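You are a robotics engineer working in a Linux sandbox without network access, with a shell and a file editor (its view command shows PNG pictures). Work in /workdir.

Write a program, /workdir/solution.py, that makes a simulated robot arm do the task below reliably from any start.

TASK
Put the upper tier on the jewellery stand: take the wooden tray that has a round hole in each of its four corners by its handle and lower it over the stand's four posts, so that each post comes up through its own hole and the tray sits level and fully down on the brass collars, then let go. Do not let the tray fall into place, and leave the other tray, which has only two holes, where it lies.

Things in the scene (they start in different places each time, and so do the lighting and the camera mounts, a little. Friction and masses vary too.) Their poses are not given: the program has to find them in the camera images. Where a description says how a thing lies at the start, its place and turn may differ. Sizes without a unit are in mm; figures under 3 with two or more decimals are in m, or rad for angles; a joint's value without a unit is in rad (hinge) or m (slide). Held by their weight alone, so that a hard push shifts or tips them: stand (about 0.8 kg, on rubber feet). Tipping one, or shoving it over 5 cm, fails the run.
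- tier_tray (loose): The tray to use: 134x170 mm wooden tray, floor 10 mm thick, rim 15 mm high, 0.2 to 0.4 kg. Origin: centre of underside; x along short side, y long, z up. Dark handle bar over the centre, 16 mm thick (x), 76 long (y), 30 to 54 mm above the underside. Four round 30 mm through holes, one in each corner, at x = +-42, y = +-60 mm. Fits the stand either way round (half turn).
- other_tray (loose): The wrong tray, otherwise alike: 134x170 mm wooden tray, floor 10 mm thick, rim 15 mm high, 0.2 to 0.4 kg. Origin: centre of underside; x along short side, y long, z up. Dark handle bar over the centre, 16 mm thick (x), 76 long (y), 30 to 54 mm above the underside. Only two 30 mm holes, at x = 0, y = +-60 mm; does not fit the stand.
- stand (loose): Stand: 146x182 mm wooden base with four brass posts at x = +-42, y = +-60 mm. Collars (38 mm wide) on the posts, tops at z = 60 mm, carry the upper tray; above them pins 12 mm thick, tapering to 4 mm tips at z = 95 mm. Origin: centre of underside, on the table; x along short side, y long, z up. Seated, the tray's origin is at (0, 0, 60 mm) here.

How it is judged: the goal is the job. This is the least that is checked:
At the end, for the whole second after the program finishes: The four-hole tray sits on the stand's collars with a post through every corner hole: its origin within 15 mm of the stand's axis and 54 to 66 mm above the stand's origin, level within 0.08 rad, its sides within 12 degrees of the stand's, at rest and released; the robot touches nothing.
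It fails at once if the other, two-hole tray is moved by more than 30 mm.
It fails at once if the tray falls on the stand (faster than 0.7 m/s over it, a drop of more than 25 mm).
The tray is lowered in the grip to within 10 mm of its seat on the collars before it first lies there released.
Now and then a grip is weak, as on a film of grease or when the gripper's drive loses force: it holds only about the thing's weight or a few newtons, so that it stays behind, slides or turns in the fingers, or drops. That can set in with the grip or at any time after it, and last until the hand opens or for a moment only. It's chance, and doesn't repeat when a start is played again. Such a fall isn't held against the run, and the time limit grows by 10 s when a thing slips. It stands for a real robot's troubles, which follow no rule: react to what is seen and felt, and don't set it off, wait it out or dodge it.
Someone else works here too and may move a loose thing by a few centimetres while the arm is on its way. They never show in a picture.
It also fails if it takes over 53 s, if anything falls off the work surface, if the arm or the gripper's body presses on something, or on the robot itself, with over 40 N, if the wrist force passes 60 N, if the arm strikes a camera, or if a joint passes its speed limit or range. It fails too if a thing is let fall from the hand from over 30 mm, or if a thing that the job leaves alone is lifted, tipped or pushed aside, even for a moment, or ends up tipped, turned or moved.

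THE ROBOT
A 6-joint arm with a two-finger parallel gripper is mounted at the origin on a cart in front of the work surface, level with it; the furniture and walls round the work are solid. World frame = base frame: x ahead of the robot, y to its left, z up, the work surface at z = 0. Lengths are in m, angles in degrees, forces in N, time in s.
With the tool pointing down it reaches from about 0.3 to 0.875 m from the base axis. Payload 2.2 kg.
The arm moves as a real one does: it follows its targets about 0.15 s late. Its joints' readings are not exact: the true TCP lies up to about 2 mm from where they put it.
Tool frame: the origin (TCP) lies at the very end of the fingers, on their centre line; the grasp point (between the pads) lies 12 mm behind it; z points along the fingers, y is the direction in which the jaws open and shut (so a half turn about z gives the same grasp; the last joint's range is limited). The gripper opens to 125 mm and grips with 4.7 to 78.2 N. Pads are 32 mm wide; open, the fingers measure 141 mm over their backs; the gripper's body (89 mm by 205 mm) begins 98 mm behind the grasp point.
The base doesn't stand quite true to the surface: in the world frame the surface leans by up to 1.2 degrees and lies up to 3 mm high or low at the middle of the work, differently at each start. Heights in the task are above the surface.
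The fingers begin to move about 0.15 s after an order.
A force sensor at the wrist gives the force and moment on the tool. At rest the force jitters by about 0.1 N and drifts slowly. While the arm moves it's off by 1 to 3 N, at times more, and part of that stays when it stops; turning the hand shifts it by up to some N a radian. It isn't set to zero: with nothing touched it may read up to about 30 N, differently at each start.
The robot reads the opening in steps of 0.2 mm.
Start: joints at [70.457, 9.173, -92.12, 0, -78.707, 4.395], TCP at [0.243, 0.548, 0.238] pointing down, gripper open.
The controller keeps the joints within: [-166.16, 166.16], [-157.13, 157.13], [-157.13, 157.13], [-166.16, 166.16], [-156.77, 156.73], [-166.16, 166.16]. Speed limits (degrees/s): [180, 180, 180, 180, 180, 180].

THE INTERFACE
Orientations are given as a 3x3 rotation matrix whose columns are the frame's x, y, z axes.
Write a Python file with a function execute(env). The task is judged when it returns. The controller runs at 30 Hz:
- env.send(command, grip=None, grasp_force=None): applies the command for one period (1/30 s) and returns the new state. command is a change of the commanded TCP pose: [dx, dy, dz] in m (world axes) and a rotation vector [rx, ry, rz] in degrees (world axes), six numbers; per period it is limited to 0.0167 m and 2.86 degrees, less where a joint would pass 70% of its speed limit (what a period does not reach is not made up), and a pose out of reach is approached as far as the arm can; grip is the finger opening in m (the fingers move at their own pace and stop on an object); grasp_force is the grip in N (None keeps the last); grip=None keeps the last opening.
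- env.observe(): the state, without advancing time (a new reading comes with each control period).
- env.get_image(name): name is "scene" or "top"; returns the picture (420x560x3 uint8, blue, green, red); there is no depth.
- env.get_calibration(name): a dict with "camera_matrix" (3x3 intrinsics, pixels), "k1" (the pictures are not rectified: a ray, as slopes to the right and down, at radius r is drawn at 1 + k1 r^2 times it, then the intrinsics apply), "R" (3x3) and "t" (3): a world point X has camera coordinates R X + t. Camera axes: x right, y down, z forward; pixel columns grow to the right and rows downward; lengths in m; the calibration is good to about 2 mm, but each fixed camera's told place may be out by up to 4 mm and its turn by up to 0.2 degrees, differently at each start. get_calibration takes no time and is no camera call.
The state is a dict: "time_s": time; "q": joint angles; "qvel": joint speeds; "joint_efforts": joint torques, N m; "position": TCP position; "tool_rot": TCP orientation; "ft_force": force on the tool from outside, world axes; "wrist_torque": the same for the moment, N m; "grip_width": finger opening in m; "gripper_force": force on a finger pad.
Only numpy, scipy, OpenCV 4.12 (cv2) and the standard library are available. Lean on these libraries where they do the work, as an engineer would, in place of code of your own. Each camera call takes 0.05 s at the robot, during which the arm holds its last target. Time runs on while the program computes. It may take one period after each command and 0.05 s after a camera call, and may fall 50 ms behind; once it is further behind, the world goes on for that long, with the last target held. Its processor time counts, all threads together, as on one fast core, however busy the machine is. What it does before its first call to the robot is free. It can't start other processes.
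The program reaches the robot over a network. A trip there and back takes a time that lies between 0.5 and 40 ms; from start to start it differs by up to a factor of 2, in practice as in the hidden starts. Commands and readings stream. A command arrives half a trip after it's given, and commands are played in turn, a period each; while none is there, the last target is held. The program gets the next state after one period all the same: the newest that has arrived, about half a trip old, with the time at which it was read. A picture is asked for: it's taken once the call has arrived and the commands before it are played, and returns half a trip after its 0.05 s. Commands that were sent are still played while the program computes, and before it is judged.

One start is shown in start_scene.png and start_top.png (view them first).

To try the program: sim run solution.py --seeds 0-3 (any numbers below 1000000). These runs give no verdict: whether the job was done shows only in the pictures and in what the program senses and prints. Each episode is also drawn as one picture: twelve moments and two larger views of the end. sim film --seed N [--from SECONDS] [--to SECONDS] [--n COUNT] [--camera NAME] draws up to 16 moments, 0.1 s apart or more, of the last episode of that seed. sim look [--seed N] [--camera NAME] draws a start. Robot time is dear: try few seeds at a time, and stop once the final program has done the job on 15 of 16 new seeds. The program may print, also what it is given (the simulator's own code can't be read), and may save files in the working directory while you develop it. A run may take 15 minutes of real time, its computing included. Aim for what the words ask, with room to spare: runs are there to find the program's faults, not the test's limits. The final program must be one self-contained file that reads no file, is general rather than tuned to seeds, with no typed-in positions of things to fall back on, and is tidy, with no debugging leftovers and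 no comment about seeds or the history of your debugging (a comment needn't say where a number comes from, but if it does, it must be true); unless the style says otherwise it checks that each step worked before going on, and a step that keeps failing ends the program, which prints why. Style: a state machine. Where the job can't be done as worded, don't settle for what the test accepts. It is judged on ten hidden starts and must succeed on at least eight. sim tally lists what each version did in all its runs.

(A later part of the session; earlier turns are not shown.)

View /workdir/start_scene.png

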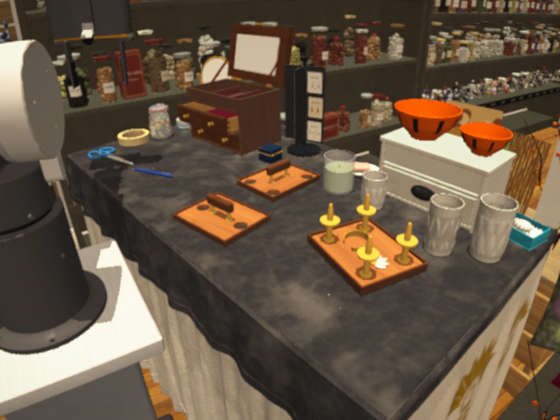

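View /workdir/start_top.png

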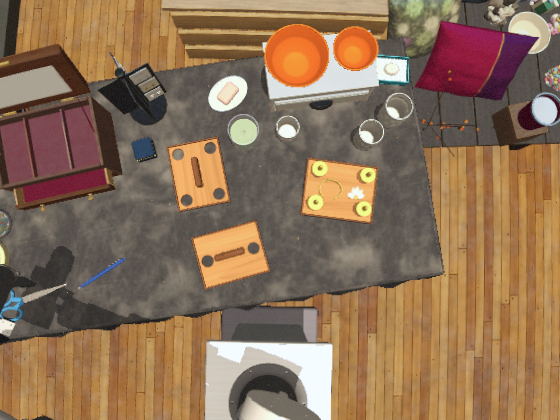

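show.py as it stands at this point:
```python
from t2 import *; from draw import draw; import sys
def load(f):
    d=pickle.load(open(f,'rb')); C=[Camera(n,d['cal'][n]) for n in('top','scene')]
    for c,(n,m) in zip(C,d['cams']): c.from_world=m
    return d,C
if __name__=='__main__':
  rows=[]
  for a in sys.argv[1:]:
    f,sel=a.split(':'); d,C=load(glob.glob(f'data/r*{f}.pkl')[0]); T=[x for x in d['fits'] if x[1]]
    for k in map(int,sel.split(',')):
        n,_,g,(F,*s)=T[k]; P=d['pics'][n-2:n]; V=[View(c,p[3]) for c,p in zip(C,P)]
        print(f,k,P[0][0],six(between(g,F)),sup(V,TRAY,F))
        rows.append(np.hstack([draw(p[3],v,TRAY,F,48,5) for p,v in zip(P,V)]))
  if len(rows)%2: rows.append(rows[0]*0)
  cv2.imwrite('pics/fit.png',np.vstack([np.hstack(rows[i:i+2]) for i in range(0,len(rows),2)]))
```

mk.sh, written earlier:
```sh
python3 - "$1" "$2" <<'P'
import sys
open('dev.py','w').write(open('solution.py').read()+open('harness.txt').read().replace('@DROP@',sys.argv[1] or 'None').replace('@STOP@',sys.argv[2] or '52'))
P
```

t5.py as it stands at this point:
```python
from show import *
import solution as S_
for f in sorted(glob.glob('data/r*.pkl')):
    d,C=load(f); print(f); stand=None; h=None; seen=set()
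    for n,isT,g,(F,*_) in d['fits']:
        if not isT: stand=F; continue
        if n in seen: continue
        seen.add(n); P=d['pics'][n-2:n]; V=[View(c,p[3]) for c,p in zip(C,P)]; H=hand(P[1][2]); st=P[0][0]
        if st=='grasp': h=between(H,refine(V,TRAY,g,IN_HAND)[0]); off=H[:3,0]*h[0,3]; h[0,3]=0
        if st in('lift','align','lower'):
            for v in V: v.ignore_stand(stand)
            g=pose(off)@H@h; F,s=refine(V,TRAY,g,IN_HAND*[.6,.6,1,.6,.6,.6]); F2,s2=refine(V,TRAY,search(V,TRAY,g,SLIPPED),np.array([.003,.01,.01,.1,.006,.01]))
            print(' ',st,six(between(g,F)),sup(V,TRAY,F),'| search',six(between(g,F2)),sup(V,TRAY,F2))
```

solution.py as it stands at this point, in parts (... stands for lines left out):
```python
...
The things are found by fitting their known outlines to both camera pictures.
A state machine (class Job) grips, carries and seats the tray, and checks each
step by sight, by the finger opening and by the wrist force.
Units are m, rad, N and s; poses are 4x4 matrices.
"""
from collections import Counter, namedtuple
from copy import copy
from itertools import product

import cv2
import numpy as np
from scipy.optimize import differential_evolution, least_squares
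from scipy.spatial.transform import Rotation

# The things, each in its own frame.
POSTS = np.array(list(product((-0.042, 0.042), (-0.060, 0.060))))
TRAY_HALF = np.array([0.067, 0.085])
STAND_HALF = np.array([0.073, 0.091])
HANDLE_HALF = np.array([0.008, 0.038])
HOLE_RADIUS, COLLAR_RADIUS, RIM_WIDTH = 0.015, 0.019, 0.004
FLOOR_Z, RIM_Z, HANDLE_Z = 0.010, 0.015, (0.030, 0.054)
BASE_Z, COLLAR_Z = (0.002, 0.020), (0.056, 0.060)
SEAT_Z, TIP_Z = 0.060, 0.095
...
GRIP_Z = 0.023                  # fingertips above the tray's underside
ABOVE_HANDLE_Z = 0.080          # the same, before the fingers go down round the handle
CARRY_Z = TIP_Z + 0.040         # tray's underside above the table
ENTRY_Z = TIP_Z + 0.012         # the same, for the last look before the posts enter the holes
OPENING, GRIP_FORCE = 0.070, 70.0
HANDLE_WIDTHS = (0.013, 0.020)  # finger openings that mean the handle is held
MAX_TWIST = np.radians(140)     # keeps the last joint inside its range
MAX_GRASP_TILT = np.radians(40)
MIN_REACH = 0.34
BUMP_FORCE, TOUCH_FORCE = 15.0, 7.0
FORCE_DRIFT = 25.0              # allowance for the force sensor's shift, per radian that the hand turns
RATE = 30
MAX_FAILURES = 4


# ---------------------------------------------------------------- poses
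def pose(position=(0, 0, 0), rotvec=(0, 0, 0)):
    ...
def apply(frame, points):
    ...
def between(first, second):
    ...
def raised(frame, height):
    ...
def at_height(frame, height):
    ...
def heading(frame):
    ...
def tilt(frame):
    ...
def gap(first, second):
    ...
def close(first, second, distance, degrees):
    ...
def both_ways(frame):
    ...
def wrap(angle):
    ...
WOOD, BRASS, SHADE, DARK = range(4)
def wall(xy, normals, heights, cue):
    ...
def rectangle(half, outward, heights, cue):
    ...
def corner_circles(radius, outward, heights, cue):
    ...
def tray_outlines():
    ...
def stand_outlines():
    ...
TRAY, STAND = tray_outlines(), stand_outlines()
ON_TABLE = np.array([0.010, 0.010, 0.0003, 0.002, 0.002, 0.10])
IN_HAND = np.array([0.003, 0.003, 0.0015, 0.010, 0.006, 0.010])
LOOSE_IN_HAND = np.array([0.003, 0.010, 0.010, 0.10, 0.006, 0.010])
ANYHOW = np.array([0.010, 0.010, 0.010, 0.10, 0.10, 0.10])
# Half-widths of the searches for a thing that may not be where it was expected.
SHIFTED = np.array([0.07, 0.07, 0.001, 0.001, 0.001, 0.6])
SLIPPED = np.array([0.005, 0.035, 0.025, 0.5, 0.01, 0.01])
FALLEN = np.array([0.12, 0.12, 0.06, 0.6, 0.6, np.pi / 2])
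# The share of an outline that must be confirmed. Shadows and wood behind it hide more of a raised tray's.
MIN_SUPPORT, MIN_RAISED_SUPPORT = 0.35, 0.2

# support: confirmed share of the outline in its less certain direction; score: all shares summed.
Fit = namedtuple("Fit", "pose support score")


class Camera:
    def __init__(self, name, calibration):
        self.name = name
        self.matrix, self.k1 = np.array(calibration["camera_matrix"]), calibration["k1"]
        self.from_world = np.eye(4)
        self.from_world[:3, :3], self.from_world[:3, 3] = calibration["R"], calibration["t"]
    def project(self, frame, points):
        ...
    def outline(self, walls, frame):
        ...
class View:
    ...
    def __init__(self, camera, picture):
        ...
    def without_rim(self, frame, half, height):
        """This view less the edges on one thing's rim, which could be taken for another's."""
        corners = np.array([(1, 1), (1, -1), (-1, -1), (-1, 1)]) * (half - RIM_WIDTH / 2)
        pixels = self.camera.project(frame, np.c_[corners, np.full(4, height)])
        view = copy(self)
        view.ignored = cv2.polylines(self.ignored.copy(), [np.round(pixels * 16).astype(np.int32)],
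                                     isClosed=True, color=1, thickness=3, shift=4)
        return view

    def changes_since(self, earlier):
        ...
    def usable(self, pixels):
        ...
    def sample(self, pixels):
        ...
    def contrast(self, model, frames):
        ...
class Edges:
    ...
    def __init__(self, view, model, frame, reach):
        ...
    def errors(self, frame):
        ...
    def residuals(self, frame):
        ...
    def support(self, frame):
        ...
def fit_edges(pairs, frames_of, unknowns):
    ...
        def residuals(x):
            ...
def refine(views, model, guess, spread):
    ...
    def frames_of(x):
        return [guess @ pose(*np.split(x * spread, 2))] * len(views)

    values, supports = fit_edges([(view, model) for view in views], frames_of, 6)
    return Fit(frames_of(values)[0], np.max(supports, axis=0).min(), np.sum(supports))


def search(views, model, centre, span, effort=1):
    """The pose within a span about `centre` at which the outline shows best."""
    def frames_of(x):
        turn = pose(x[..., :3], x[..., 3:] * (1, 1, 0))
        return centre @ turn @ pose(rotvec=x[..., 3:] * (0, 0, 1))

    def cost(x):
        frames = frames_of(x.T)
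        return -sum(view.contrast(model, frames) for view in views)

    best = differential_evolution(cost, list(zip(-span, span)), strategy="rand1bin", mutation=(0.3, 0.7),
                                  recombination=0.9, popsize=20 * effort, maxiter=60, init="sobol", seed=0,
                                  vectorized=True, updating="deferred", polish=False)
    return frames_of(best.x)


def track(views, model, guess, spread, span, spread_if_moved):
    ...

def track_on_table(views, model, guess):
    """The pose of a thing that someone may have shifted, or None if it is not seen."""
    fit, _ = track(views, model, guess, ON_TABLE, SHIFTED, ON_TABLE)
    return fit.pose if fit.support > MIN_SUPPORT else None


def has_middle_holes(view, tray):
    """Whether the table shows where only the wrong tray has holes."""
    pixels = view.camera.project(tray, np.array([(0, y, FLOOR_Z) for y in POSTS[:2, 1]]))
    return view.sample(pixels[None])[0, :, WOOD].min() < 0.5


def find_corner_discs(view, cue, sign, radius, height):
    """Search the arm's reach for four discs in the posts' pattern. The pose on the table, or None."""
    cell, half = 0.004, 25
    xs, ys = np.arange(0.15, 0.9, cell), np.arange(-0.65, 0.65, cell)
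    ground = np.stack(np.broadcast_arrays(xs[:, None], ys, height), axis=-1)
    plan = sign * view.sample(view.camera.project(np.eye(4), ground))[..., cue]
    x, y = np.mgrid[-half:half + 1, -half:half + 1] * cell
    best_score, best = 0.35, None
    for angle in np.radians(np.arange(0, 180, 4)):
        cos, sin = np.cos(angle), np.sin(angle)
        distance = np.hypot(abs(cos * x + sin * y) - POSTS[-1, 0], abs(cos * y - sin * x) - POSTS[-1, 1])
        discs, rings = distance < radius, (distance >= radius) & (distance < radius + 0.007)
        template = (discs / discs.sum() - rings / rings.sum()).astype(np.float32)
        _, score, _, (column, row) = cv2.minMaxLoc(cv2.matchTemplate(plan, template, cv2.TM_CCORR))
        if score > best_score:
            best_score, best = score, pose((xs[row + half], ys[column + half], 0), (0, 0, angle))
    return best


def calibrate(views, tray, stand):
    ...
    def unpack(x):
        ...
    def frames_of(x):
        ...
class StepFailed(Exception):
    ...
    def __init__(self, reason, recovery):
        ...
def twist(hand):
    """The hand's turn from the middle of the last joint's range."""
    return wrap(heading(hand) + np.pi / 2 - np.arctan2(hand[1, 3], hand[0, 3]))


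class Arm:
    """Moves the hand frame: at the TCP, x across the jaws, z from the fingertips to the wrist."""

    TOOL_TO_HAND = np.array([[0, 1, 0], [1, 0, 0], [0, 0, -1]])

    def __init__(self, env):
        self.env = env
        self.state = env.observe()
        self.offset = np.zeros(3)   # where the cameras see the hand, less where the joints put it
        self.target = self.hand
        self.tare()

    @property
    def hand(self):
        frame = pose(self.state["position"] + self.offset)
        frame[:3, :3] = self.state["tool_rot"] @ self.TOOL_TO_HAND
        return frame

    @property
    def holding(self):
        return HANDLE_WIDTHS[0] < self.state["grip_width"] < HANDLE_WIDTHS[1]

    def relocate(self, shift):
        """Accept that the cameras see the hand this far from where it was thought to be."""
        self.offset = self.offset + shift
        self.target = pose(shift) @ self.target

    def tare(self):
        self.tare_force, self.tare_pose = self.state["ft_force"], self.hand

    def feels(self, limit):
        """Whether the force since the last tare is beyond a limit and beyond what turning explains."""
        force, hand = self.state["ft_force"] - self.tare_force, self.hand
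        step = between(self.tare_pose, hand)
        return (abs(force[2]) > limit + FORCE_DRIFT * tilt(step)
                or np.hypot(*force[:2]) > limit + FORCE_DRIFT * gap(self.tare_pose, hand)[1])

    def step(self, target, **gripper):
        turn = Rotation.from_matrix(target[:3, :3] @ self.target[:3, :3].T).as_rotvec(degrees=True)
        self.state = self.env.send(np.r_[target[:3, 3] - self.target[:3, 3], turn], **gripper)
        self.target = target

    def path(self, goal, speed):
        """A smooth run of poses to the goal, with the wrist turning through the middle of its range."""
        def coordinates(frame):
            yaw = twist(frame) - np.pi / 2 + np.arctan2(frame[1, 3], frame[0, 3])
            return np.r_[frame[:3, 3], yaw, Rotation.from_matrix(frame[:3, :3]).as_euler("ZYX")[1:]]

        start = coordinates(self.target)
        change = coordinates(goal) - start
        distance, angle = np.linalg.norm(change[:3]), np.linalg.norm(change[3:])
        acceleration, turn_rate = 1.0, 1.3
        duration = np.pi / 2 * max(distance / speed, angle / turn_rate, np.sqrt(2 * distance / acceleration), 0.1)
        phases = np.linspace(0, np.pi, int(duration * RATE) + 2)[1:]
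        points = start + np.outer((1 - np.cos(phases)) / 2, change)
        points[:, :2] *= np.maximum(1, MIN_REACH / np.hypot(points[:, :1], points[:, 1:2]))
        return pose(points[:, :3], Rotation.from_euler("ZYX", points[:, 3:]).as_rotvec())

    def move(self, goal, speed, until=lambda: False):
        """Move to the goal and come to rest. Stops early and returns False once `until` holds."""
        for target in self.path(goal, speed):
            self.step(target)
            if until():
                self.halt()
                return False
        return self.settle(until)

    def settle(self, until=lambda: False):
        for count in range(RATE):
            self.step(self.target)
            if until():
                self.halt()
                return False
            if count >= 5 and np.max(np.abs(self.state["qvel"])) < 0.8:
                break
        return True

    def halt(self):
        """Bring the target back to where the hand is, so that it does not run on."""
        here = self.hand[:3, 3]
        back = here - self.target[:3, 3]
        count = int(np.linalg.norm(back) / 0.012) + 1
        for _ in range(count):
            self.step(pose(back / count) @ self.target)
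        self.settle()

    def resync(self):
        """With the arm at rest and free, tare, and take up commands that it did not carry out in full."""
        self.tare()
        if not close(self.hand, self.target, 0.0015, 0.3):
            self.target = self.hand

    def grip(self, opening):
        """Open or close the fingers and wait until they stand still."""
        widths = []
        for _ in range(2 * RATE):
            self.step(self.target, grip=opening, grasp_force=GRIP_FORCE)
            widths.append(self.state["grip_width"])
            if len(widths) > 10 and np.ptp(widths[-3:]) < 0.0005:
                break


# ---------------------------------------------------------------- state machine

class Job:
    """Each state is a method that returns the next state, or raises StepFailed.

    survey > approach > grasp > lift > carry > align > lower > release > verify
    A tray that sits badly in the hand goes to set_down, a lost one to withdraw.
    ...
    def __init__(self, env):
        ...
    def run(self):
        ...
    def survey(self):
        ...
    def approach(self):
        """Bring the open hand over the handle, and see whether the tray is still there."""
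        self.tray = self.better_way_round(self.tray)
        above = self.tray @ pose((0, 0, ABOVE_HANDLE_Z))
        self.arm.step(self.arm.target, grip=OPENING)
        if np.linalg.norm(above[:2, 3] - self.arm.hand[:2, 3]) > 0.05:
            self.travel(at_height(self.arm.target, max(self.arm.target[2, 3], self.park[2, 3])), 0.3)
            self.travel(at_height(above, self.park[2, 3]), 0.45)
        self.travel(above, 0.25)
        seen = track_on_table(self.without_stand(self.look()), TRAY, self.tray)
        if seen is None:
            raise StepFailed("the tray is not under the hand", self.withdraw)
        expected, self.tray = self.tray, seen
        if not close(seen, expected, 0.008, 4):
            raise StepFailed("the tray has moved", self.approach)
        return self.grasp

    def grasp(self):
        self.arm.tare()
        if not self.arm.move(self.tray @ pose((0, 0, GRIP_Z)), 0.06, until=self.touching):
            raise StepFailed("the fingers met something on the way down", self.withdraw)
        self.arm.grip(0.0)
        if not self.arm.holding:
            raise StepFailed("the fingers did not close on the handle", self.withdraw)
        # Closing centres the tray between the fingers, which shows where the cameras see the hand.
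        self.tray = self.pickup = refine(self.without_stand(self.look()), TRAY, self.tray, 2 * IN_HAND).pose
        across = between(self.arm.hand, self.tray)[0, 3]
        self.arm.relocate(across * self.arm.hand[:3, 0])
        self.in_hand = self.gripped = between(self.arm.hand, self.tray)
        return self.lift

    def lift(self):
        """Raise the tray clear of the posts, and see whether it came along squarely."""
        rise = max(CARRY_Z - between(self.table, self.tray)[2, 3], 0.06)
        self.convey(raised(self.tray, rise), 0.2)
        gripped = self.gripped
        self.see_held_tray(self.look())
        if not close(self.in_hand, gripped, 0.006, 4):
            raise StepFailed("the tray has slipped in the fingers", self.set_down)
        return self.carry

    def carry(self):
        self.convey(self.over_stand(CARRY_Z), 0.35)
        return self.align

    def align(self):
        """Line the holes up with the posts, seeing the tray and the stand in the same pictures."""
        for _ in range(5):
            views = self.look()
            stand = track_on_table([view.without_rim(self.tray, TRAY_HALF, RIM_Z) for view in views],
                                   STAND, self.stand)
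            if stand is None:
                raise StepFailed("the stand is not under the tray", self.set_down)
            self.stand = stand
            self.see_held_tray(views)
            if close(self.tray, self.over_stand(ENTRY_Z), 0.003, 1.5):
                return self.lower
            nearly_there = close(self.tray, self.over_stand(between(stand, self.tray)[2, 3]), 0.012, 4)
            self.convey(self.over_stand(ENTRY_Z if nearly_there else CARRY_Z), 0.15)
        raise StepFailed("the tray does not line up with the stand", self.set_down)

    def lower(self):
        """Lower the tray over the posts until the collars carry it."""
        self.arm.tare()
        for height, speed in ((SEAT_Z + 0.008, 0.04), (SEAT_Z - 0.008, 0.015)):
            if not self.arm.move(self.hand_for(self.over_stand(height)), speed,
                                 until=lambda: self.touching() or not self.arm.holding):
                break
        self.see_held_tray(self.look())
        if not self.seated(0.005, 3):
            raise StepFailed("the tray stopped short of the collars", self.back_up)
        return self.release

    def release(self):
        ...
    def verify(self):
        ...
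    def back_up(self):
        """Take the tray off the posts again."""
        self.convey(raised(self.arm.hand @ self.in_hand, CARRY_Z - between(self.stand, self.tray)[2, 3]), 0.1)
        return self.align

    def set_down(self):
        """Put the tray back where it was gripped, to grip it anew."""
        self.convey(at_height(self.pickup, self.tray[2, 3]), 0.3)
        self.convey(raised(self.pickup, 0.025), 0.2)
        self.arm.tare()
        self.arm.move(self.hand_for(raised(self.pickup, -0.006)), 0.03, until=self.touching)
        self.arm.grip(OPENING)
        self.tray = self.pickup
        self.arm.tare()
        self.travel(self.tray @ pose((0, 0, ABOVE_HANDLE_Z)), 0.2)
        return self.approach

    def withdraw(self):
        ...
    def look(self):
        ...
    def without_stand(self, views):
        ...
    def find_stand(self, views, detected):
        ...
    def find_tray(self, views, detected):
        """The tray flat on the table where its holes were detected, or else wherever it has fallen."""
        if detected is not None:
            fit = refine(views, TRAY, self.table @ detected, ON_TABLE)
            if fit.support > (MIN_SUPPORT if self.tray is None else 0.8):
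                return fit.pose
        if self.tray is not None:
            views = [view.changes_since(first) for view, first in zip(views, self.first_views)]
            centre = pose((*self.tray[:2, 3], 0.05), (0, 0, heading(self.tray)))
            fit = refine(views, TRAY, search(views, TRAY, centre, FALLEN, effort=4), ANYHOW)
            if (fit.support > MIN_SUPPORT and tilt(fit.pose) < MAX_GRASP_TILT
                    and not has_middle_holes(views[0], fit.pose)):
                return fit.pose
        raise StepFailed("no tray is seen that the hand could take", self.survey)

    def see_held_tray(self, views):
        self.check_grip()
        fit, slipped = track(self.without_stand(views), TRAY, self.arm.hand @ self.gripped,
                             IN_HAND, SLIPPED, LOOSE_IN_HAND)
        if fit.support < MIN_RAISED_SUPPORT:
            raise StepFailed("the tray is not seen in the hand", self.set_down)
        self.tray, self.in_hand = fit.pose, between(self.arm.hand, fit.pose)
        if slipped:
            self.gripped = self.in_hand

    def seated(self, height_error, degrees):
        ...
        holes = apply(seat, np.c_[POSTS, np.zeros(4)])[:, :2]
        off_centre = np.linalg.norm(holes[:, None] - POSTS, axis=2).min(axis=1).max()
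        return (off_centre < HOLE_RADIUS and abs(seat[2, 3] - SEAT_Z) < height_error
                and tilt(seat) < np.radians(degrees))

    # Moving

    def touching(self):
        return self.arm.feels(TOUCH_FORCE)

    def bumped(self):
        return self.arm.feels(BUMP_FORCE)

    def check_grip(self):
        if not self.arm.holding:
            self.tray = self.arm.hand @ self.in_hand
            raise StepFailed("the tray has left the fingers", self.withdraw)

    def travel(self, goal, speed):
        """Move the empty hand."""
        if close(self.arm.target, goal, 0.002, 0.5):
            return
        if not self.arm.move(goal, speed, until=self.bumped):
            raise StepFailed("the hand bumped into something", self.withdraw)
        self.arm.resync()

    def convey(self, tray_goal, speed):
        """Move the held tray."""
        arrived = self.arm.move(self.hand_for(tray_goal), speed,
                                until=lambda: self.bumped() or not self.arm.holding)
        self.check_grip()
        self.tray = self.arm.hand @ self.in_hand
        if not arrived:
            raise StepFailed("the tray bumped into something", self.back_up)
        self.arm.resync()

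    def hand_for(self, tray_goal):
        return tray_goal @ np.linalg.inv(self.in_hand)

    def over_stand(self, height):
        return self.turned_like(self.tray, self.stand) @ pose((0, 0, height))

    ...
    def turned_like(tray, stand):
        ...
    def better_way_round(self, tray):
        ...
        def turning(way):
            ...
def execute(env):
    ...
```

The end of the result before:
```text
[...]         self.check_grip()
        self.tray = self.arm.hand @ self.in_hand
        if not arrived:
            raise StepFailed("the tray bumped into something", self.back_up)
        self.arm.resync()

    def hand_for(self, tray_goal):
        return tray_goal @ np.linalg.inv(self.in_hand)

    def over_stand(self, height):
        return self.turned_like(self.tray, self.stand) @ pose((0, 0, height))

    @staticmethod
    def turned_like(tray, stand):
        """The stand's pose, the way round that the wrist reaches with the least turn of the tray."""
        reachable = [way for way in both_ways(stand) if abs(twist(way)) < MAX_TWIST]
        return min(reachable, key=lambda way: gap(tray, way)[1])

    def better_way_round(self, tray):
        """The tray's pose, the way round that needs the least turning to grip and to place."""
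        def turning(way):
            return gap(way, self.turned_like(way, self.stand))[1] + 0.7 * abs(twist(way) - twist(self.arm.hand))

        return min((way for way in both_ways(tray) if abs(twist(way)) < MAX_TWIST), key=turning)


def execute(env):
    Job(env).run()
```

```bash
cd /workdir; python3 - <<'E'
s=open('solution.py').read()
def rep(a,b):
    global s
    assert s.count(a)==1,a
    s=s.replace(a,b)
def cut(a,b,new):
    global s
    i=s.index(a); j=s.index(b,i); s=s[:i]+new+s[j:]
rep("MAX_GRASP_TILT = np.radians(40)\nMIN_REACH = 0.34\n","MAX_GRASP_TILT = np.radians(48)\nMIN_REACH = 0.34                # paths bow outward to keep this far from the base axis\n")
rep("FALLEN = np.array([0.12, 0.12, 0.06, 0.6, 0.6, np.pi / 2])","FALLEN = np.array([0.12, 0.12, 0.06, 0.8, 0.8, np.pi / 2])")
rep('''init="sobol", seed=0,
''','''init="sobol",
''')
rep('''        points[:, :2] *= np.maximum(1, MIN_REACH / np.hypot(points[:, :1], points[:, 1:2]))
''','''        radii = np.hypot(points[:, :1], points[:, 1:2])
        points[:, :2] *= np.maximum(1, min(MIN_REACH, radii[0, 0], radii[-1, 0]) / radii)
''')
cut("    def move(self","    def resync",'''    def move(self, goal, speed, force_limit, carrying=False):
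        """Move to the goal and come to rest. False if a force, or losing the tray, stopped the move."""
        for target in chain(self.path(goal, speed), self.settling()):
            self.step(target)
            if carrying and not self.holding:
                self.settle()
                return False
            if self.feels(force_limit):
                self.recoil()
                return False
        return True

    def settling(self):
        """Yields the present target until the arm is at rest."""
        for count in range(RATE):
            if count > 5 and np.max(np.abs(self.state["qvel"])) < 0.8:
                return
            yield self.target

    def settle(self):
        for target in self.settling():
            self.step(target)

    def recoil(self):
        """Bring the target back to where the hand is, so that the lagging arm does not press on."""
        back = self.hand[:3, 3] - self.target[:3, 3]
        count = int(np.linalg.norm(back) / 0.012) + 1
        for _ in range(count):
            self.step(pose(back / count) @ self.target)
        self.settle()

''')
rep("from itertools import product","from itertools import chain, product")
rep('''    def relocate(''','''    @property
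    def grip_is_weak(self):
        return self.state["gripper_force"] < 0.6 * GRIP_FORCE

    def relocate(''')
rep("0.06, until=self.touching)","0.06, TOUCH_FORCE)")
rep('''        self.tray = self.pickup = refine(self.without_stand(self.look()), TRAY, self.tray, 2 * IN_HAND).pose
''','''        self.tray = self.pickup = refine(self.without_stand(self.look()), TRAY, self.tray, 2 * IN_HAND).pose
        if self.arm.grip_is_weak:
            raise StepFailed("the fingers press too weakly", self.let_go)
''')
cut("        rise = max(CARRY_Z","        gripped = self","        self.raise_clear(0.2)\n")
rep('''self.set_down)
        return self.carry
''','''self.set_down)
        if self.arm.grip_is_weak:
            raise StepFailed("the fingers press too weakly", self.set_down)
        return self.carry
''')
cut("            if not self.arm.move(self.hand_for(self.over_stand(height))","                break","            if not self.arm.move(self.hand_for(self.over_stand(height)), speed, TOUCH_FORCE, carrying=True):\n")
cut("        self.convey(raised(self.arm.hand @","        return self.align","        self.raise_clear(0.1)\n")
cut("        self.convey(at_height(self.pickup","    # Seeing",'''        self.raise_clear(0.2)
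        self.convey(self.clear_of_posts(self.pickup), 0.3)
        self.convey(raised(self.pickup, 0.025), 0.2)
        self.arm.move(self.hand_for(raised(self.pickup, -0.006)), 0.03, TOUCH_FORCE, carrying=True)
        self.tray = self.pickup
        return self.let_go

    def let_go(self):
        """Open the fingers round a tray that is resting, and start the grip over."""
        self.arm.grip(OPENING)
        self.arm.tare()
        return self.approach

    def withdraw(self):
        """Open the hand and take the arm out of the cameras' way."""
        self.arm.grip(OPENING)
        self.arm.tare()
        if tilt(self.arm.target) > 0.1:
            self.travel(self.arm.target @ pose((0, 0, 0.05)), 0.2)
        self.rise_to_travel_height()
        self.travel(self.park, 0.45)
        return self.survey

''')
rep("            self.travel(at_height(self.arm.target, max(self.arm.target[2, 3], self.park[2, 3])), 0.3)\n","            self.rise_to_travel_height()\n")
cut("    def touching(self)","    def check_grip","")
rep("self.arm.move(goal, speed, until=self.bumped)","self.arm.move(goal, speed, BUMP_FORCE)")
cut("        arrived = self.arm.move(","        self.check_grip()","        arrived = self.arm.move(self.hand_for(tray_goal), speed, BUMP_FORCE, carrying=True)\n")
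rep('''    def convey(''','''    def rise_to_travel_height(self):
        self.travel(at_height(self.arm.target, max(self.arm.target[2, 3], self.park[2, 3])), 0.3)

    def convey(''')
rep('''    def hand_for(''','''    def raise_clear(self, speed):
        self.convey(self.clear_of_posts(self.arm.hand @ self.in_hand), speed)

    def clear_of_posts(self, tray):
        """A tray's pose, raised until its lowest corner is at carrying height."""
        lowest = apply(between(self.table, tray), np.c_[CORNERS * TRAY_HALF, np.zeros(4)])[:, 2].min()
        return raised(tray, max(CARRY_Z - lowest, 0))

    def hand_for(''')
rep("np.array([(1, 1), (1, -1), (-1, -1), (-1, 1)]) * (half","CORNERS * (half")
rep("POSTS = np.array(list(product((-0.042, 0.042), (-0.060, 0.060))))\n","CORNERS = np.array([(1, 1), (1, -1), (-1, -1), (-1, 1)])\nPOSTS = CORNERS * (0.042, 0.060)\n")
rep("POSTS[-1, 0]","POSTS[0, 0]"); rep("POSTS[-1, 1]","POSTS[0, 1]")
rep("A tray that sits badly in the hand goes to set_down, a lost one to withdraw.","Recovery: back_up (tray blocked), set_down and let_go (poor grip), withdraw (tray lost).")
open('solution.py','w').write(s)
h=open('harness.txt').read().replace("set_down withdraw","set_down let_go withdraw")
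open('harness.txt','w').write(h)
E
cat > t6.py <<'E'
from show import *
import sys
from multiprocessing import Pool
cv2.setNumThreads(1)
def looks(f):
    d,C=load(f); out={}
    for n,isT,g,r in d['fits']:
        o=out.setdefault(n,dict(T=[],S=[])); o['T' if isT else 'S'].append((g,r))
        P=d['pics'][n-2:n]; o['st']=P[0][0]; o['P']=P
    for o in out.values(): o['V']=[View(c,p[3]) for c,p in zip(C,o['P'])]
    return list(out.values())
def one(f):
    L=looks(f); rng=np.random.default_rng(1); R=[]; S=None
    for i,o in enumerate(L):
        if o['S']: S=o['S'][0][1][0]
        V=o['V']
        if o['st']=='survey' and i>0 and o['T'][-1][1][0][2,3]>.01:
            F=o['T'][-1][1][0]; W=[v.changes_since(a) for v,a in zip(V,L[0]['V'])]
            for k in range(8):
                c=pose((*(F[:2,3]+rng.uniform(-.07,.07,2)),.05),(0,0,rng.uniform(-3,3))); r=refine(W,TRAY,search(W,TRAY,c,FALLEN,4),ANYHOW)
                R.append(('fallen',min(gap(w,F)[0] for w in both_ways(r.pose))*1e3,r.support,f[-9:]))
        if o['st'] in('align','lower','lift'):
            g,(F,*_)=o['T'][0]; W=[v.without_rim(S,STAND_HALF,BASE_Z[1]) for v in V]
            for name,p in [('none',pose()),('xy5',pose((*(5e-3*np.array([np.cos(a:=rng.uniform(0,7)),np.sin(a)])),0))),('z5',pose((0,0,.005))),('z10',pose((0,0,.010))),('z20',pose((0,0,.02))),('pitch8',pose((0,0,.04),(rng.choice([-.14,.14]),0,0))@pose((0,0,-.04)))]:
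                r,m=track(W,TRAY,F@p,IN_HAND,SLIPPED,LOOSE_IN_HAND); e=between(F,r.pose)
                R.append((name,np.hypot(*e[:2,3])*1e3,r.support,f[-9:])); R.append((name+'_z',abs(e[2,3])*1e3,r.support,f[-9:]))
        if o['st'] in('align','approach'):
            if o['st']=='align': M,F=STAND,S; W=[v.without_rim(o['T'][0][1][0],TRAY_HALF,RIM_Z) for v in V]
            else: M,F=TRAY,max((x[1] for x in o['T']),key=lambda r:r[2])[0]; W=[v.without_rim(S,STAND_HALF,BASE_Z[1]) for v in V]
            for k in range(3):
                a=rng.uniform(0,7); p=pose((*(rng.uniform(.005,.05)*np.array([np.cos(a),np.sin(a)])),0),(0,0,rng.uniform(-.25,.25)*(k>0)))
                r=track_on_table(W,M,F@p); R.append(('shift_'+o['st'],999 if r is None else gap(F,r)[0]*1e3,1,f[-9:]))
    return R
if __name__=='__main__':
    fs=[f for f in sorted(glob.glob('data/r*.pkl')) if f>'data/r17992172']
    R=sum(Pool(4).map(one,fs),[])
    for n in sorted({r[0] for r in R}):
        e=np.array([r[1] for r in R if r[0]==n]); print(n,len(e),np.percentile(e,[50,90,98,100]),'minsup',min(r[2] for r in R if r[0]==n).__round__(2),[(round(r[1]),round(float(r[2]),2),r[3]) for r in R if r[0]==n and r[1]>7][:6])
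E
time OMP_NUM_THREADS=1 OPENBLAS_NUM_THREADS=1 python3 t6.py
python3 - <<'E'
from solution import *; import pickle
d=pickle.load(open('data/c1799216114801.pkl','rb')); C=[Camera(n,d[n+'_cal']) for n in('top','scene')]
for px in([(383,128),(439,188)],[(406,100),(492,187)],[(309,139),(367,175)],[(215,127),(313,139)]):
    r=least_squares(lambda x:np.concatenate([c.project(np.eye(4),x[None])[0]-p for c,p in zip(C,px)]),[.6,0,.1]); print(r.x.round(3),r.fun.round(1))
E
```

```text
fallen 32 [ 0.03 72.73 73.03 73.39] minsup 0.37 [(73, 0.42, '99110.pkl'), (73, 0.42, '99110.pkl'), (73, 0.42, '99110.pkl'), (73, 0.42, '99110.pkl'), (72, 0.39, '99110.pkl'), (73, 0.42, '99110.pkl')]
none 64 [0.13 0.75 0.96 1.03] minsup 0.35 []
none_z 64 [0.13 0.58 0.87 1.16] minsup 0.35 []
pitch8 64 [ 0.29  1.43  3.37 12.07] minsup 0.37 [(12, 0.66, '83037.pkl')]
pitch8_z 64 [0.18 1.01 2.21 5.31] minsup 0.37 []
shift_align 90 [0.1  0.84 1.16 1.46] minsup 1 []
shift_approach 72 [0.32 0.9  1.55 1.61] minsup 1 []
xy5 64 [0.27 0.77 1.77 2.21] minsup 0.35 []
xy5_z 64 [0.15 0.47 1.1  1.43] minsup 0.35 []
z10 64 [ 1.18  5.95  8.29 12.2 ] minsup 0.21 [(12, 0.68, '83037.pkl'), (9, 0.45, '29076.pkl')]
z10_z 64 [1.71 3.77 5.17 6.44] minsup 0.21 []
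z20 64 [ 0.28  1.92 10.12 31.33] minsup 0.35 [(12, 0.68, '83037.pkl'), (31, 0.48, '20542.pkl')]
z20_z 64 [0.19 1.34 3.81 5.46] minsup 0.35 []
z5 64 [0.62 1.86 2.64 2.81] minsup 0.24 []
z5_z 64 [0.79 1.44 1.94 2.08] minsup 0.24 []
[ 0.667 -0.233  0.109] [-0.6  0.5  0.6 -0.1]
[ 0.738 -0.293  0.114] [ 1.5 -1.2 -1.4  0.2]
[ 0.648 -0.062  0.079] [ 0.1 -0.1 -0.1  0. ]
[0.672 0.163 0.093] [-0.3  0.4  0.5 -0. ]

real	0m50.074s
user	3m5.021s
sys	0m1.415s
```

```bash
cd /workdir; cat > t7.py <<'E'
from t6 import *
import solution as M
def srch(views, model, centre, span, **kw):
    def frames_of(x):
        turn = pose(x[..., :3], x[..., 3:] * (1, 1, 0))
        return centre @ turn @ pose(rotvec=x[..., 3:] * (0, 0, 1))
    def cost(x):
        frames = frames_of(x.T)
        return -sum(view.contrast(model, frames) for view in views)
    b=differential_evolution(cost, list(zip(-span, span)),init='sobol',vectorized=True,updating='deferred',polish=False,**kw)
    return frames_of(b.x),b.fun
CF=[dict(strategy='rand1bin',mutation=(.3,.7),recombination=.9,popsize=80,maxiter=60),
dict(strategy='rand1bin',mutation=(.3,.7),recombination=.9,popsize=20,maxiter=60),
dict(strategy='rand1bin',mutation=(.3,.7),recombination=.9,popsize=20,maxiter=120),
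dict(strategy='rand1bin',mutation=(.3,.7),recombination=.9,popsize=40,maxiter=120),
dict(strategy='best1bin',mutation=(.5,1),recombination=.7,popsize=20,maxiter=50)]
def one(f):
    L=looks(f); rng=np.random.default_rng(1); out=''
    for i,o in enumerate(L):
        if o['st']=='survey' and i>0 and o['T'][-1][1][0][2,3]>.01:
            F=o['T'][-1][1][0]; W=[v.changes_since(a) for v,a in zip(o['V'],L[0]['V'])]
            for j,kw in enumerate(CF):
              t=time.time(); E=[]
              for k in range(10):
                c=pose((*(F[:2,3]+rng.uniform(-.07,.07,2)),.05),(0,0,rng.uniform(-3,3))); g,fun=srch(W,TRAY,c,FALLEN,**kw); r=refine(W,TRAY,g,ANYHOW)
                E.append('%d:%.1f:%.2f'%(min(gap(w,F)[0] for w in both_ways(r.pose))*1e3,r.score,-fun))
              out+=f'{f[-9:]} {j} {(time.time()-t)/10:.2f} '+' '.join(E)+'\n'
    return out
if __name__=='__main__':
    print(''.join(Pool(4).map(one,[f for f in sorted(glob.glob('data/r*.pkl')) if f>'data/r17992176'])))
E
OMP_NUM_THREADS=1 OPENBLAS_NUM_THREADS=1 python3 t7.py
```

```text
55503.pkl 0 1.51 0:2.9:0.80 0:2.9:0.81 0:2.9:0.80 0:2.9:0.80 0:2.9:0.81 0:2.9:0.81 0:2.9:0.80 0:2.9:0.81 0:2.9:0.81 0:2.9:0.79
55503.pkl 1 0.32 0:2.9:0.80 0:2.9:0.81 0:2.9:0.80 0:2.9:0.80 0:2.9:0.78 0:2.9:0.78 0:2.9:0.68 0:2.9:0.78 0:2.9:0.81 0:2.9:0.81
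55503.pkl 2 0.34 0:2.9:0.81 0:2.9:0.81 0:2.9:0.81 0:2.9:0.80 0:2.9:0.81 0:2.9:0.81 0:2.9:0.80 0:2.9:0.80 0:2.9:0.81 0:2.9:0.81
55503.pkl 3 0.64 0:2.9:0.81 0:2.9:0.81 0:2.9:0.81 0:2.9:0.81 0:2.9:0.81 0:2.9:0.81 0:2.9:0.81 0:2.9:0.81 0:2.9:0.81 0:2.9:0.81
55503.pkl 4 0.26 0:2.9:0.81 0:2.9:0.81 0:2.9:0.81 0:2.9:0.81 0:2.9:0.81 0:2.9:0.81 0:2.9:0.81 0:2.9:0.81 0:2.9:0.81 0:2.9:0.80
71184.pkl 0 1.54 0:2.7:0.74 0:2.7:0.75 0:2.7:0.74 0:2.7:0.76 0:2.7:0.75 0:2.7:0.76 0:2.7:0.68 0:2.7:0.74 0:2.7:0.74 0:2.7:0.75
71184.pkl 1 0.32 0:2.7:0.75 0:2.7:0.75 0:2.7:0.75 0:2.7:0.74 0:2.7:0.74 0:2.7:0.66 0:2.7:0.73 0:2.7:0.74 0:2.7:0.73 0:2.7:0.76
71184.pkl 2 0.38 0:2.7:0.76 0:2.7:0.76 0:2.7:0.75 0:2.7:0.76 0:2.7:0.76 0:2.7:0.75 0:2.7:0.76 0:2.7:0.75 0:2.7:0.75 0:2.7:0.76
71184.pkl 3 0.71 0:2.7:0.76 0:2.7:0.76 0:2.7:0.76 0:2.7:0.76 0:2.7:0.75 0:2.7:0.75 0:2.7:0.77 0:2.7:0.75 0:2.7:0.76 0:2.7:0.76
71184.pkl 4 0.26 0:2.7:0.76 0:2.7:0.76 0:2.7:0.75 0:2.7:0.76 0:2.7:0.68 0:2.7:0.75 0:2.7:0.70 0:2.7:0.75 0:2.7:0.76 0:2.7:0.74
79542.pkl 0 1.50 0:2.6:0.64 0:2.6:0.63 0:2.6:0.64 0:2.6:0.66 0:2.6:0.53 0:2.6:0.64 0:2.6:0.58 0:2.6:0.65 0:2.6:0.65 0:2.6:0.67
79542.pkl 1 0.32 0:2.6:0.64 0:2.6:0.66 0:2.6:0.59 0:2.6:0.57 0:2.6:0.59 0:2.6:0.44 0:2.6:0.58 0:2.6:0.43 0:2.6:0.61 0:2.6:0.57
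79542.pkl 2 0.47 0:2.6:0.66 0:2.6:0.66 0:2.6:0.68 0:2.6:0.66 0:2.6:0.67 0:2.6:0.68 0:2.6:0.67 0:2.6:0.67 0:2.6:0.68 0:2.6:0.66
79542.pkl 3 0.86 0:2.6:0.67 0:2.6:0.67 0:2.6:0.67 0:2.6:0.67 0:2.6:0.68 0:2.6:0.68 0:2.6:0.68 0:2.6:0.67 0:2.6:0.67 0:2.6:0.67
79542.pkl 4 0.27 0:2.6:0.66 41:0.9:0.34 0:2.6:0.48 0:2.6:0.62 54:0.9:0.30 0:2.6:0.67 183:1.4:0.32 0:2.6:0.66 138:1.4:0.42 0:2.6:0.48
99110.pkl 0 1.54 72:1.5:0.50 72:1.5:0.50 72:1.5:0.53 0:2.3:0.57 0:2.3:0.54 72:1.5:0.50 72:1.5:0.49 0:2.3:0.52 0:2.3:0.56 72:1.4:0.49
99110.pkl 1 0.33 73:1.4:0.44 0:2.3:0.49 74:1.4:0.43 72:1.4:0.51 72:1.5:0.48 72:1.4:0.45 72:1.4:0.45 72:1.5:0.43 72:1.4:0.52 0:2.3:0.49
99110.pkl 2 0.53 72:1.5:0.55 72:1.5:0.55 72:1.4:0.55 0:2.3:0.62 72:1.5:0.55 72:1.5:0.55 0:2.3:0.61 72:1.5:0.55 72:1.5:0.55 72:1.5:0.55
99110.pkl 3 1.06 72:1.5:0.55 0:2.3:0.62 72:1.5:0.55 72:1.5:0.55 0:2.3:0.61 0:2.3:0.62 0:2.3:0.57 0:2.3:0.58 0:2.3:0.61 0:2.3:0.62
99110.pkl 4 0.27 72:1.5:0.54 0:2.3:0.61 46:1.1:0.42 0:2.3:0.60 72:1.4:0.53 72:1.5:0.44 72:1.5:0.54 72:1.4:0.50 72:1.5:0.51 0:2.3:0.61
```

```bash
cd /workdir; python3 - <<'E'
s=open('solution.py').read()
def rep(a,b):
    global s
    assert s.count(a)==1,a
    s=s.replace(a,b)
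def cut(a,b,new):
    global s
    i=s.index(a); j=s.index(b,i); s=s[:i]+new+s[j:]
rep("centre, span, effort=1)","centre, span)")
rep("popsize=20 * effort, maxiter=60","popsize=20, maxiter=70")
rep("FALLEN = np.array([0.12, 0.12, 0.06, 0.8, 0.8, np.pi / 2])","FALLEN = np.array([0.05, 0.05, 0.06, 0.8, 0.8, np.pi / 2])")
rep('''def has_middle_holes(''','''def find_fallen_tray(views, near):
    """The best Fit of the tray, lying anyhow, over a grid of places round where it was lost."""
    fits = []
    for step in sorted(product((-0.08, 0, 0.08), repeat=2), key=np.linalg.norm):
        centre = pose((*(near[:2, 3] + step), 0.055), (0, 0, heading(near)))
        fits.append(refine(views, TRAY, search(views, TRAY, centre, FALLEN), ANYHOW))
        if fits[-1].score > CLEAR_SCORE:
            break
    return max(fits, key=lambda fit: fit.score)


def has_middle_holes(''')
rep('''Fit = namedtuple("Fit", "pose support score")
''','''Fit = namedtuple("Fit", "pose support score")
CLEAR_SCORE = 2.4               # out of 4: two directions in each of two views
''')
cut("            centre = pose((*self.tray[:2, 3], 0.05)","            if (fit.support","            fit = find_fallen_tray(views, self.tray)\n")
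open('solution.py','w').write(s)
E
cat > t7.py <<'E'
from t6 import *
def one(f):
    L=looks(f); rng=np.random.default_rng(1); out=''
    for i,o in enumerate(L):
        if o['st']=='survey' and i>0 and o['T'][-1][1][0][2,3]>.01:
            F=o['T'][-1][1][0]; W=[v.changes_since(a) for v,a in zip(o['V'],L[0]['V'])]
            t=time.time(); E=[]
            for k in range(16):
                c=pose((*(F[:2,3]+rng.uniform(-.09,.09,2)),.05),(0,0,rng.uniform(-3,3))); r=find_fallen_tray(W,c)
                E.append('%d:%.1f'%(min(gap(w,F)[0] for w in both_ways(r.pose))*1e3,r.score))
            out+=f'{f[-9:]} {(time.time()-t)/16:.2f} '+' '.join(E)+'\n'
    return out
if __name__=='__main__':
    print(''.join(Pool(4).map(one,[f for f in sorted(glob.glob('data/r*.pkl')) if f>'data/r17992176'])))
E
OMP_NUM_THREADS=1 OPENBLAS_NUM_THREADS=1 python3 t7.py
```

```text
55503.pkl 0.89 0:2.9 0:2.9 0:2.9 0:2.9 0:2.9 0:2.9 0:2.9 0:2.9 0:2.9 0:2.9 0:2.9 0:2.9 0:2.9 0:2.9 0:2.9 0:2.9
71184.pkl 0.80 0:2.7 0:2.7 0:2.7 0:2.7 0:2.7 0:2.7 0:2.7 0:2.7 0:2.7 0:2.7 0:2.7 0:2.7 0:2.7 0:2.7 0:2.7 0:2.7
79542.pkl 0.96 0:2.6 0:2.6 0:2.6 0:2.6 0:2.6 0:2.6 0:2.6 0:2.6 0:2.6 0:2.6 0:2.6 0:2.6 0:2.6 0:2.6 0:2.6 0:2.6
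99110.pkl 3.72 72:1.5 0:2.3 72:1.5 0:2.3 0:2.3 0:2.3 0:2.3 0:2.3 0:2.3 0:2.3 0:2.3 0:2.3 1:2.0 0:2.4 72:1.5 72:1.5
```

```bash
cd /workdir; python3 - <<'E'
s=open('solution.py').read()
def rep(a,b):
    global s
    assert s.count(a)==1,a
    s=s.replace(a,b)
rep("CLEAR_SCORE = 2.4               # out of 4: two directions in each of two views","# Scores of a fallen tray (out of 4: two directions in two views) to believe it, and to stop searching.\nMIN_SCORE, CLEAR_SCORE = 1.8, 2.4")
rep('''            if (fit.support > MIN_SUPPORT and tilt(fit.pose) < MAX_GRASP_TILT
                    and not has_middle_holes(views[0], fit.pose)):
''','''            if fit.score > MIN_SCORE and tilt(fit.pose) < MAX_GRASP_TILT and not has_middle_holes(views[0], fit.pose):
''')
open('solution.py','w').write(s)
E
F='^ *[0-9.]* \(release\|carry\) *$'
echo DROP IN LOWER; bash mk.sh "('lower',lambda s:s.n>5)" 50; sim run dev.py --seeds 7 | grep -v "$F"
echo MISALIGN; bash mk.sh "" 50; sed -i "s/            E.state=n; E.n=0;/            if n=='lower' and not E.drop: E.drop=1; k=job.stand; job.stand=k@pose((.022,0,0)); job.convey(job.over_stand(ENTRY_Z),.1)\n            E.state=n; E.n=0;/" dev.py; sim run dev.py --seeds 10 | grep -v "$F"
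echo LOW FORCE IN LIFT; bash mk.sh "" 50; sed -i "s/^        r=s.e.send(c,\*\*k)/        if s.state=='lift' and s.n==20 and not s.drop: s.drop=1; k=dict(grasp_force=25)\n&/" dev.py; sim run dev.py --seeds 8 | grep -v "$F"
echo DROP NEAR STAND; bash mk.sh "('carry',lambda s:np.linalg.norm(s.job.arm.hand[:2,3]-s.job.stand[:2,3])<.2)" 50; sim run dev.py --seeds 11,12 | grep -v "$F"
```

```text
DROP IN LOWER
seed 7: ran (32.32 s, 1.78 s of it while the program computed)
  peaks (forces smoothed over 0.04 s; joint_speed as a share of its limit): {'wrist_N': 12.26, 'joint_speed': 0.51}
  printed:
      0.1 survey S1.00/3.7 S1.00/3.7 T0.95/3.5 T [527.9, 117.3, 1.1, 0.5, -1.1, 80.8] S [354.4, 246.5, 1.9, -0.6, -1.5, 172.5]
      3.8 approach T0.63/2.6 T0.62/2.6 
      6.2 grasp T0.62/2.6 in_hand [0.0, 0.9, -22.1, 0.4, 0.1, 0.1]
      7.7 lift T0.51/2.2 T0.50/2.2 in_hand [-0.0, 0.2, -22.1, 0.3, -0.0, 0.2]
      11.2 align S0.75/2.4 S0.75/2.4 T0.58/1.6 T0.55/1.5 S0.75/2.3 S0.75/2.3 T0.62/1.6 T0.62/1.7 in_hand [-0.2, 0.3, -22.0, 0.1, -0.0, -0.3]
    INJECT drop 11.5
      12.1 lower  seat [1.1, -0.5, 98.7, -0.2, -0.1, -0.2] F [ 0.3 -0.2  2.8] Fxy max 0.8 WEAK
    12.1 s, lower: the tray has left the fingers
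      17.4 withdraw  
      17.5 survey S0.56/2.1 S0.56/2.1 T0.12/1.5 T0.67/2.7 T [351.0, 245.0, 61.9, -0.7, -2.7, 172.4] S [354.0, 247.1, 1.8, -0.6, -1.5, 172.5]
      20.6 approach T0.56/1.5 T0.58/1.5 
      23.0 grasp T0.48/1.5 in_hand [0.0, 2.0, -22.6, -0.1, 0.2, 0.1]
      24.1 lift T0.52/1.6 T0.48/1.5 in_hand [-0.2, 1.1, -21.6, -0.4, 0.2, -0.5]
      25.7 align S0.75/2.4 S0.75/2.4 T0.56/1.6 T0.65/1.7 S0.75/2.3 S0.75/2.3 T0.55/1.5 T0.58/1.6 in_hand [-0.2, 1.0, -21.9, -0.3, 0.2, -0.4]
      29.0 lower T0.50/1.5 T0.50/1.5 seat [1.1, 3.6, 59.3, 0.4, -0.0, 0.6] F [-0.8 -1.9  9.4] Fxy max 3.7
      30.9 verify T0.56/1.5 T0.56/1.5 seat [0.8, 2.8, 59.6, 0.5, 0.1, 0.6] F [ 0.2  0.1 -0. ]
    Done: the tray is seated on the stand.
    /workdir/data/r1799218144623.pkl
seed 7 drawn, picture: /workdir/pics/film_31_7.png
1 run
MISALIGN
seed 10: ran (21.93 s, 1.55 s of it while the program computed)
  peaks (forces smoothed over 0.04 s; joint_speed as a share of its limit): {'wrist_N': 11.05, 'joint_speed': 0.3}
  printed:
      0.1 survey S0.99/3.6 S0.99/3.6 T0.99/3.8 T [562.6, -25.6, -0.5, 1.1, -0.6, 151.9] S [494.0, 208.2, 2.8, 1.1, -0.9, 174.4]
      4.4 approach T0.82/2.7 T0.82/2.7 
      6.8 grasp T0.74/2.6 in_hand [0.0, 0.3, -21.8, 0.0, 0.3, 0.0]
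      8.2 lift T0.77/2.6 T0.79/2.6 in_hand [0.4, 0.1, -21.8, -0.1, 0.5, -0.0]
      10.6 align S0.82/2.3 S0.79/2.3 T0.47/1.5 T0.47/1.5 S0.82/2.3 S0.82/2.3 T0.56/1.6 T0.55/1.6 in_hand [1.3, -0.1, -21.1, 0.1, 0.3, 0.1]
      12.4 lower T0.45/1.5 T0.45/1.5 seat [0.5, 0.4, 95.0, 0.1, 0.0, -0.1] F [-1.5 -0.3  8.9] Fxy max 2.8
    12.4 s, lower: the tray stopped short of the collars
      13.4 back_up  
      15.4 align S0.03/1.0 S0.82/2.4 T0.45/1.4 T0.45/1.4 S0.82/2.3 S0.82/2.3 T0.47/1.4 T0.47/1.5 S0.82/2.3 S0.84/2.3 T0.53/1.6 T0.53/1.6 in_hand [1.2, -0.1, -21.0, 0.1, 0.3, 0.0]
      18.6 lower T0.48/1.3 T0.48/1.4 seat [-0.3, -0.4, 60.1, 0.0, 0.0, -0.0] F [-0.8 -0.9  8.7] Fxy max 2.3
      20.6 verify T0.44/1.3 T0.44/1.3 seat [-0.1, -0.4, 60.0, 0.1, 0.0, 0.0] F [0.1 0.2 0.3]
    Done: the tray is seated on the stand.
    /workdir/data/r1799218238480.pkl
seed 10 drawn, picture: /workdir/pics/film_32_10.png
1 run
LOW FORCE IN LIFT
seed 8: ran (31.92 s, 1.52 s of it while the program computed)
  peaks (forces smoothed over 0.04 s; joint_speed as a share of its limit): {'wrist_N': 13.01, 'joint_speed': 0.46}; upsets: ['tier_tray was moved 16 mm at 2.8 s']
  printed:
      0.1 survey S1.00/3.6 S1.00/3.6 T0.99/3.8 T [419.9, 227.3, 0.3, -0.1, 0.2, 12.6] S [448.1, -289.8, 2.1, 0.3, 0.3, 171.6]
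      3.6 approach T0.82/2.7 T0.82/2.6 
    3.6 s, approach: the tray has moved
      4.4 approach T0.85/2.7 T0.82/2.7 
      6.8 grasp T0.82/2.7 in_hand [0.0, -0.7, -23.6, 0.2, 0.1, 0.1]
      8.3 lift T0.56/2.1 T0.56/2.1 in_hand [0.4, -0.5, -23.9, 0.4, 0.2, 0.1] WEAK
    8.3 s, lift: the fingers press too weakly
      11.9 set_down  
      12.4 let_go  
      13.4 approach T0.87/2.8 T0.86/2.7 
      15.8 grasp T0.84/2.8 in_hand [0.4, -0.5, -23.9, 0.4, 0.2, 0.1]
    15.8 s, grasp: the fingers press too weakly
      16.4 let_go  
      17.4 approach T0.85/2.7 T0.84/2.7 
      19.8 grasp T0.85/2.8 in_hand [0.0, 0.0, -24.1, 0.0, 0.0, -0.1]
      21.3 lift T0.59/2.2 T0.60/2.2 in_hand [0.0, -0.2, -24.3, 0.1, 0.2, -0.2]
      25.1 align S0.71/2.0 S0.71/2.1 T0.46/1.6 T0.49/1.6 S0.59/1.8 S0.59/1.8 T0.35/1.4 T0.33/1.3 in_hand [1.0, 2.0, -24.4, 0.1, 0.2, 0.0]
      28.6 lower T0.41/1.3 T0.45/1.3 seat [-0.8, 0.1, 59.0, 0.2, 0.1, -0.2] F [-1.3  1.3 10.1] Fxy max 2.7
      30.5 verify T0.55/1.6 T0.67/1.7 seat [-1.0, 0.2, 59.0, 0.2, 0.2, -0.1] F [-0.  -0.2 -0.1]
    Done: the tray is seated on the stand.
    /workdir/data/r1799218313475.pkl
seed 8 drawn, picture: /workdir/pics/film_33_8.png
1 run
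DROP NEAR STAND
seed 11: ran (33.07 s, 1.8 s of it while the program computed)
  peaks (forces smoothed over 0.04 s; joint_speed as a share of its limit): {'wrist_N': 8.78, 'joint_speed': 0.34}
  printed:
      0.1 survey S0.98/3.6 S0.98/3.6 T0.92/3.6 T [413.3, 188.4, -3.4, -0.6, -0.1, 54.6] S [493.2, -294.6, 0.9, -0.4, -0.3, 0.4]
      4.2 approach T0.69/2.9 T0.69/2.9 
      6.7 grasp T0.69/2.9 in_hand [-0.0, 0.3, -22.1, -0.0, 0.1, 0.1]
      8.1 lift T0.65/2.7 T0.64/2.7 in_hand [-0.8, 0.2, -22.3, -0.0, 0.0, 0.1]
    INJECT drop 9.5833
      10.2 carry   WEAK
    10.2 s, carry: the tray has left the fingers
      14.9 withdraw  
      15.0 survey S0.65/2.9 S0.65/2.9 T0.50/2.5 T [485.6, -174.4, 44.3, -0.7, -31.9, -174.3] S [493.3, -294.4, 0.8, -0.4, -0.3, 0.6]
      20.1 approach T0.44/1.6 T0.44/1.6 
      22.5 grasp T0.42/1.6 in_hand [0.0, 1.3, -22.0, 0.6, 0.1, 0.5]
      23.9 lift T0.63/2.0 T0.63/2.0 in_hand [-0.4, 0.5, -22.4, 0.6, 0.1, 0.5]
      26.3 align S0.64/2.1 S0.64/2.1 T0.64/1.8 T0.63/1.8 S0.59/1.8 S0.59/1.9 T0.50/1.5 T0.51/1.5 in_hand [-0.1, 0.0, -22.9, 1.0, -0.3, 0.2]
      29.7 lower T0.45/1.3 T0.53/1.3 seat [-0.9, 2.6, 60.4, 0.0, 0.2, 0.1] F [0.1 2.1 9.2] Fxy max 2.5
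      31.6 verify T0.65/1.6 T0.66/1.7 seat [-0.5, 2.6, 60.3, 0.3, -0.1, -0.3] F [ 0.4 -0.2 -0.1]
    Done: the tray is seated on the stand.
    /workdir/data/r1799218389995.pkl
seed 12: ran (29.97 s, 2.04 s of it while the program computed)
  peaks (forces smoothed over 0.04 s; joint_speed as a share of its limit): {'wrist_N': 12.15, 'joint_speed': 0.48}
  printed:
      0.1 survey S1.00/3.7 S1.00/3.7 T1.00/3.8 T [432.5, -40.0, -0.2, -1.1, 0.2, 139.2] S [441.7, 265.8, -2.4, -0.5, -0.7, 1.4]
      4.2 approach T0.81/2.8 T0.87/2.9 
      6.7 grasp T0.77/2.9 in_hand [0.0, 0.9, -22.0, 0.1, -0.2, -0.1]
      8.1 lift T0.69/2.5 T0.67/2.4 in_hand [-0.3, 0.7, -21.5, 0.1, -0.2, -0.1]
    INJECT drop 8.9667
      9.5 carry   WEAK
    9.5 s, carry: the tray has left the fingers
      12.7 withdraw  
      12.8 survey S0.69/2.5 S0.69/2.5 T0.58/1.7 T0.47/1.9 T0.15/1.0 T0.89/3.3 T [420.7, 133.2, 34.9, 21.7, 0.3, -20.2] S [442.4, 266.1, -2.4, -0.5, -0.7, 2.3]
      16.9 approach T0.49/1.9 T0.47/1.9 
      19.4 grasp T0.55/1.9 in_hand [0.0, 0.2, -21.7, -0.7, 0.3, -0.1]
      20.9 lift T0.42/1.5 T0.40/1.5 in_hand [0.1, 0.4, -21.1, -0.5, 0.3, -0.0]
      23.2 align S0.84/2.5 S0.84/2.5 T0.45/1.7 T0.47/1.7 S0.84/2.4 S0.84/2.4 T0.58/1.7 T0.53/1.6 in_hand [1.2, 0.4, -21.5, -0.6, 0.3, -0.1]
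      26.6 lower T0.47/1.4 T0.47/1.4 seat [2.6, 1.0, 59.7, 0.2, -0.2, 0.1] F [-1.1 -1.3  9. ] Fxy max 3.2
      28.5 verify T0.50/1.5 T0.52/1.5 seat [2.4, 1.1, 59.7, 0.3, -0.4, 0.2] F [-0.3  0.1  0.2]
    Done: the tray is seated on the stand.
    /workdir/data/r1799218387572.pkl
seed 11 drawn, picture: /workdir/pics/film_35_11.png
seed 12 drawn, picture: /workdir/pics/film_35_12.png
2 run
```

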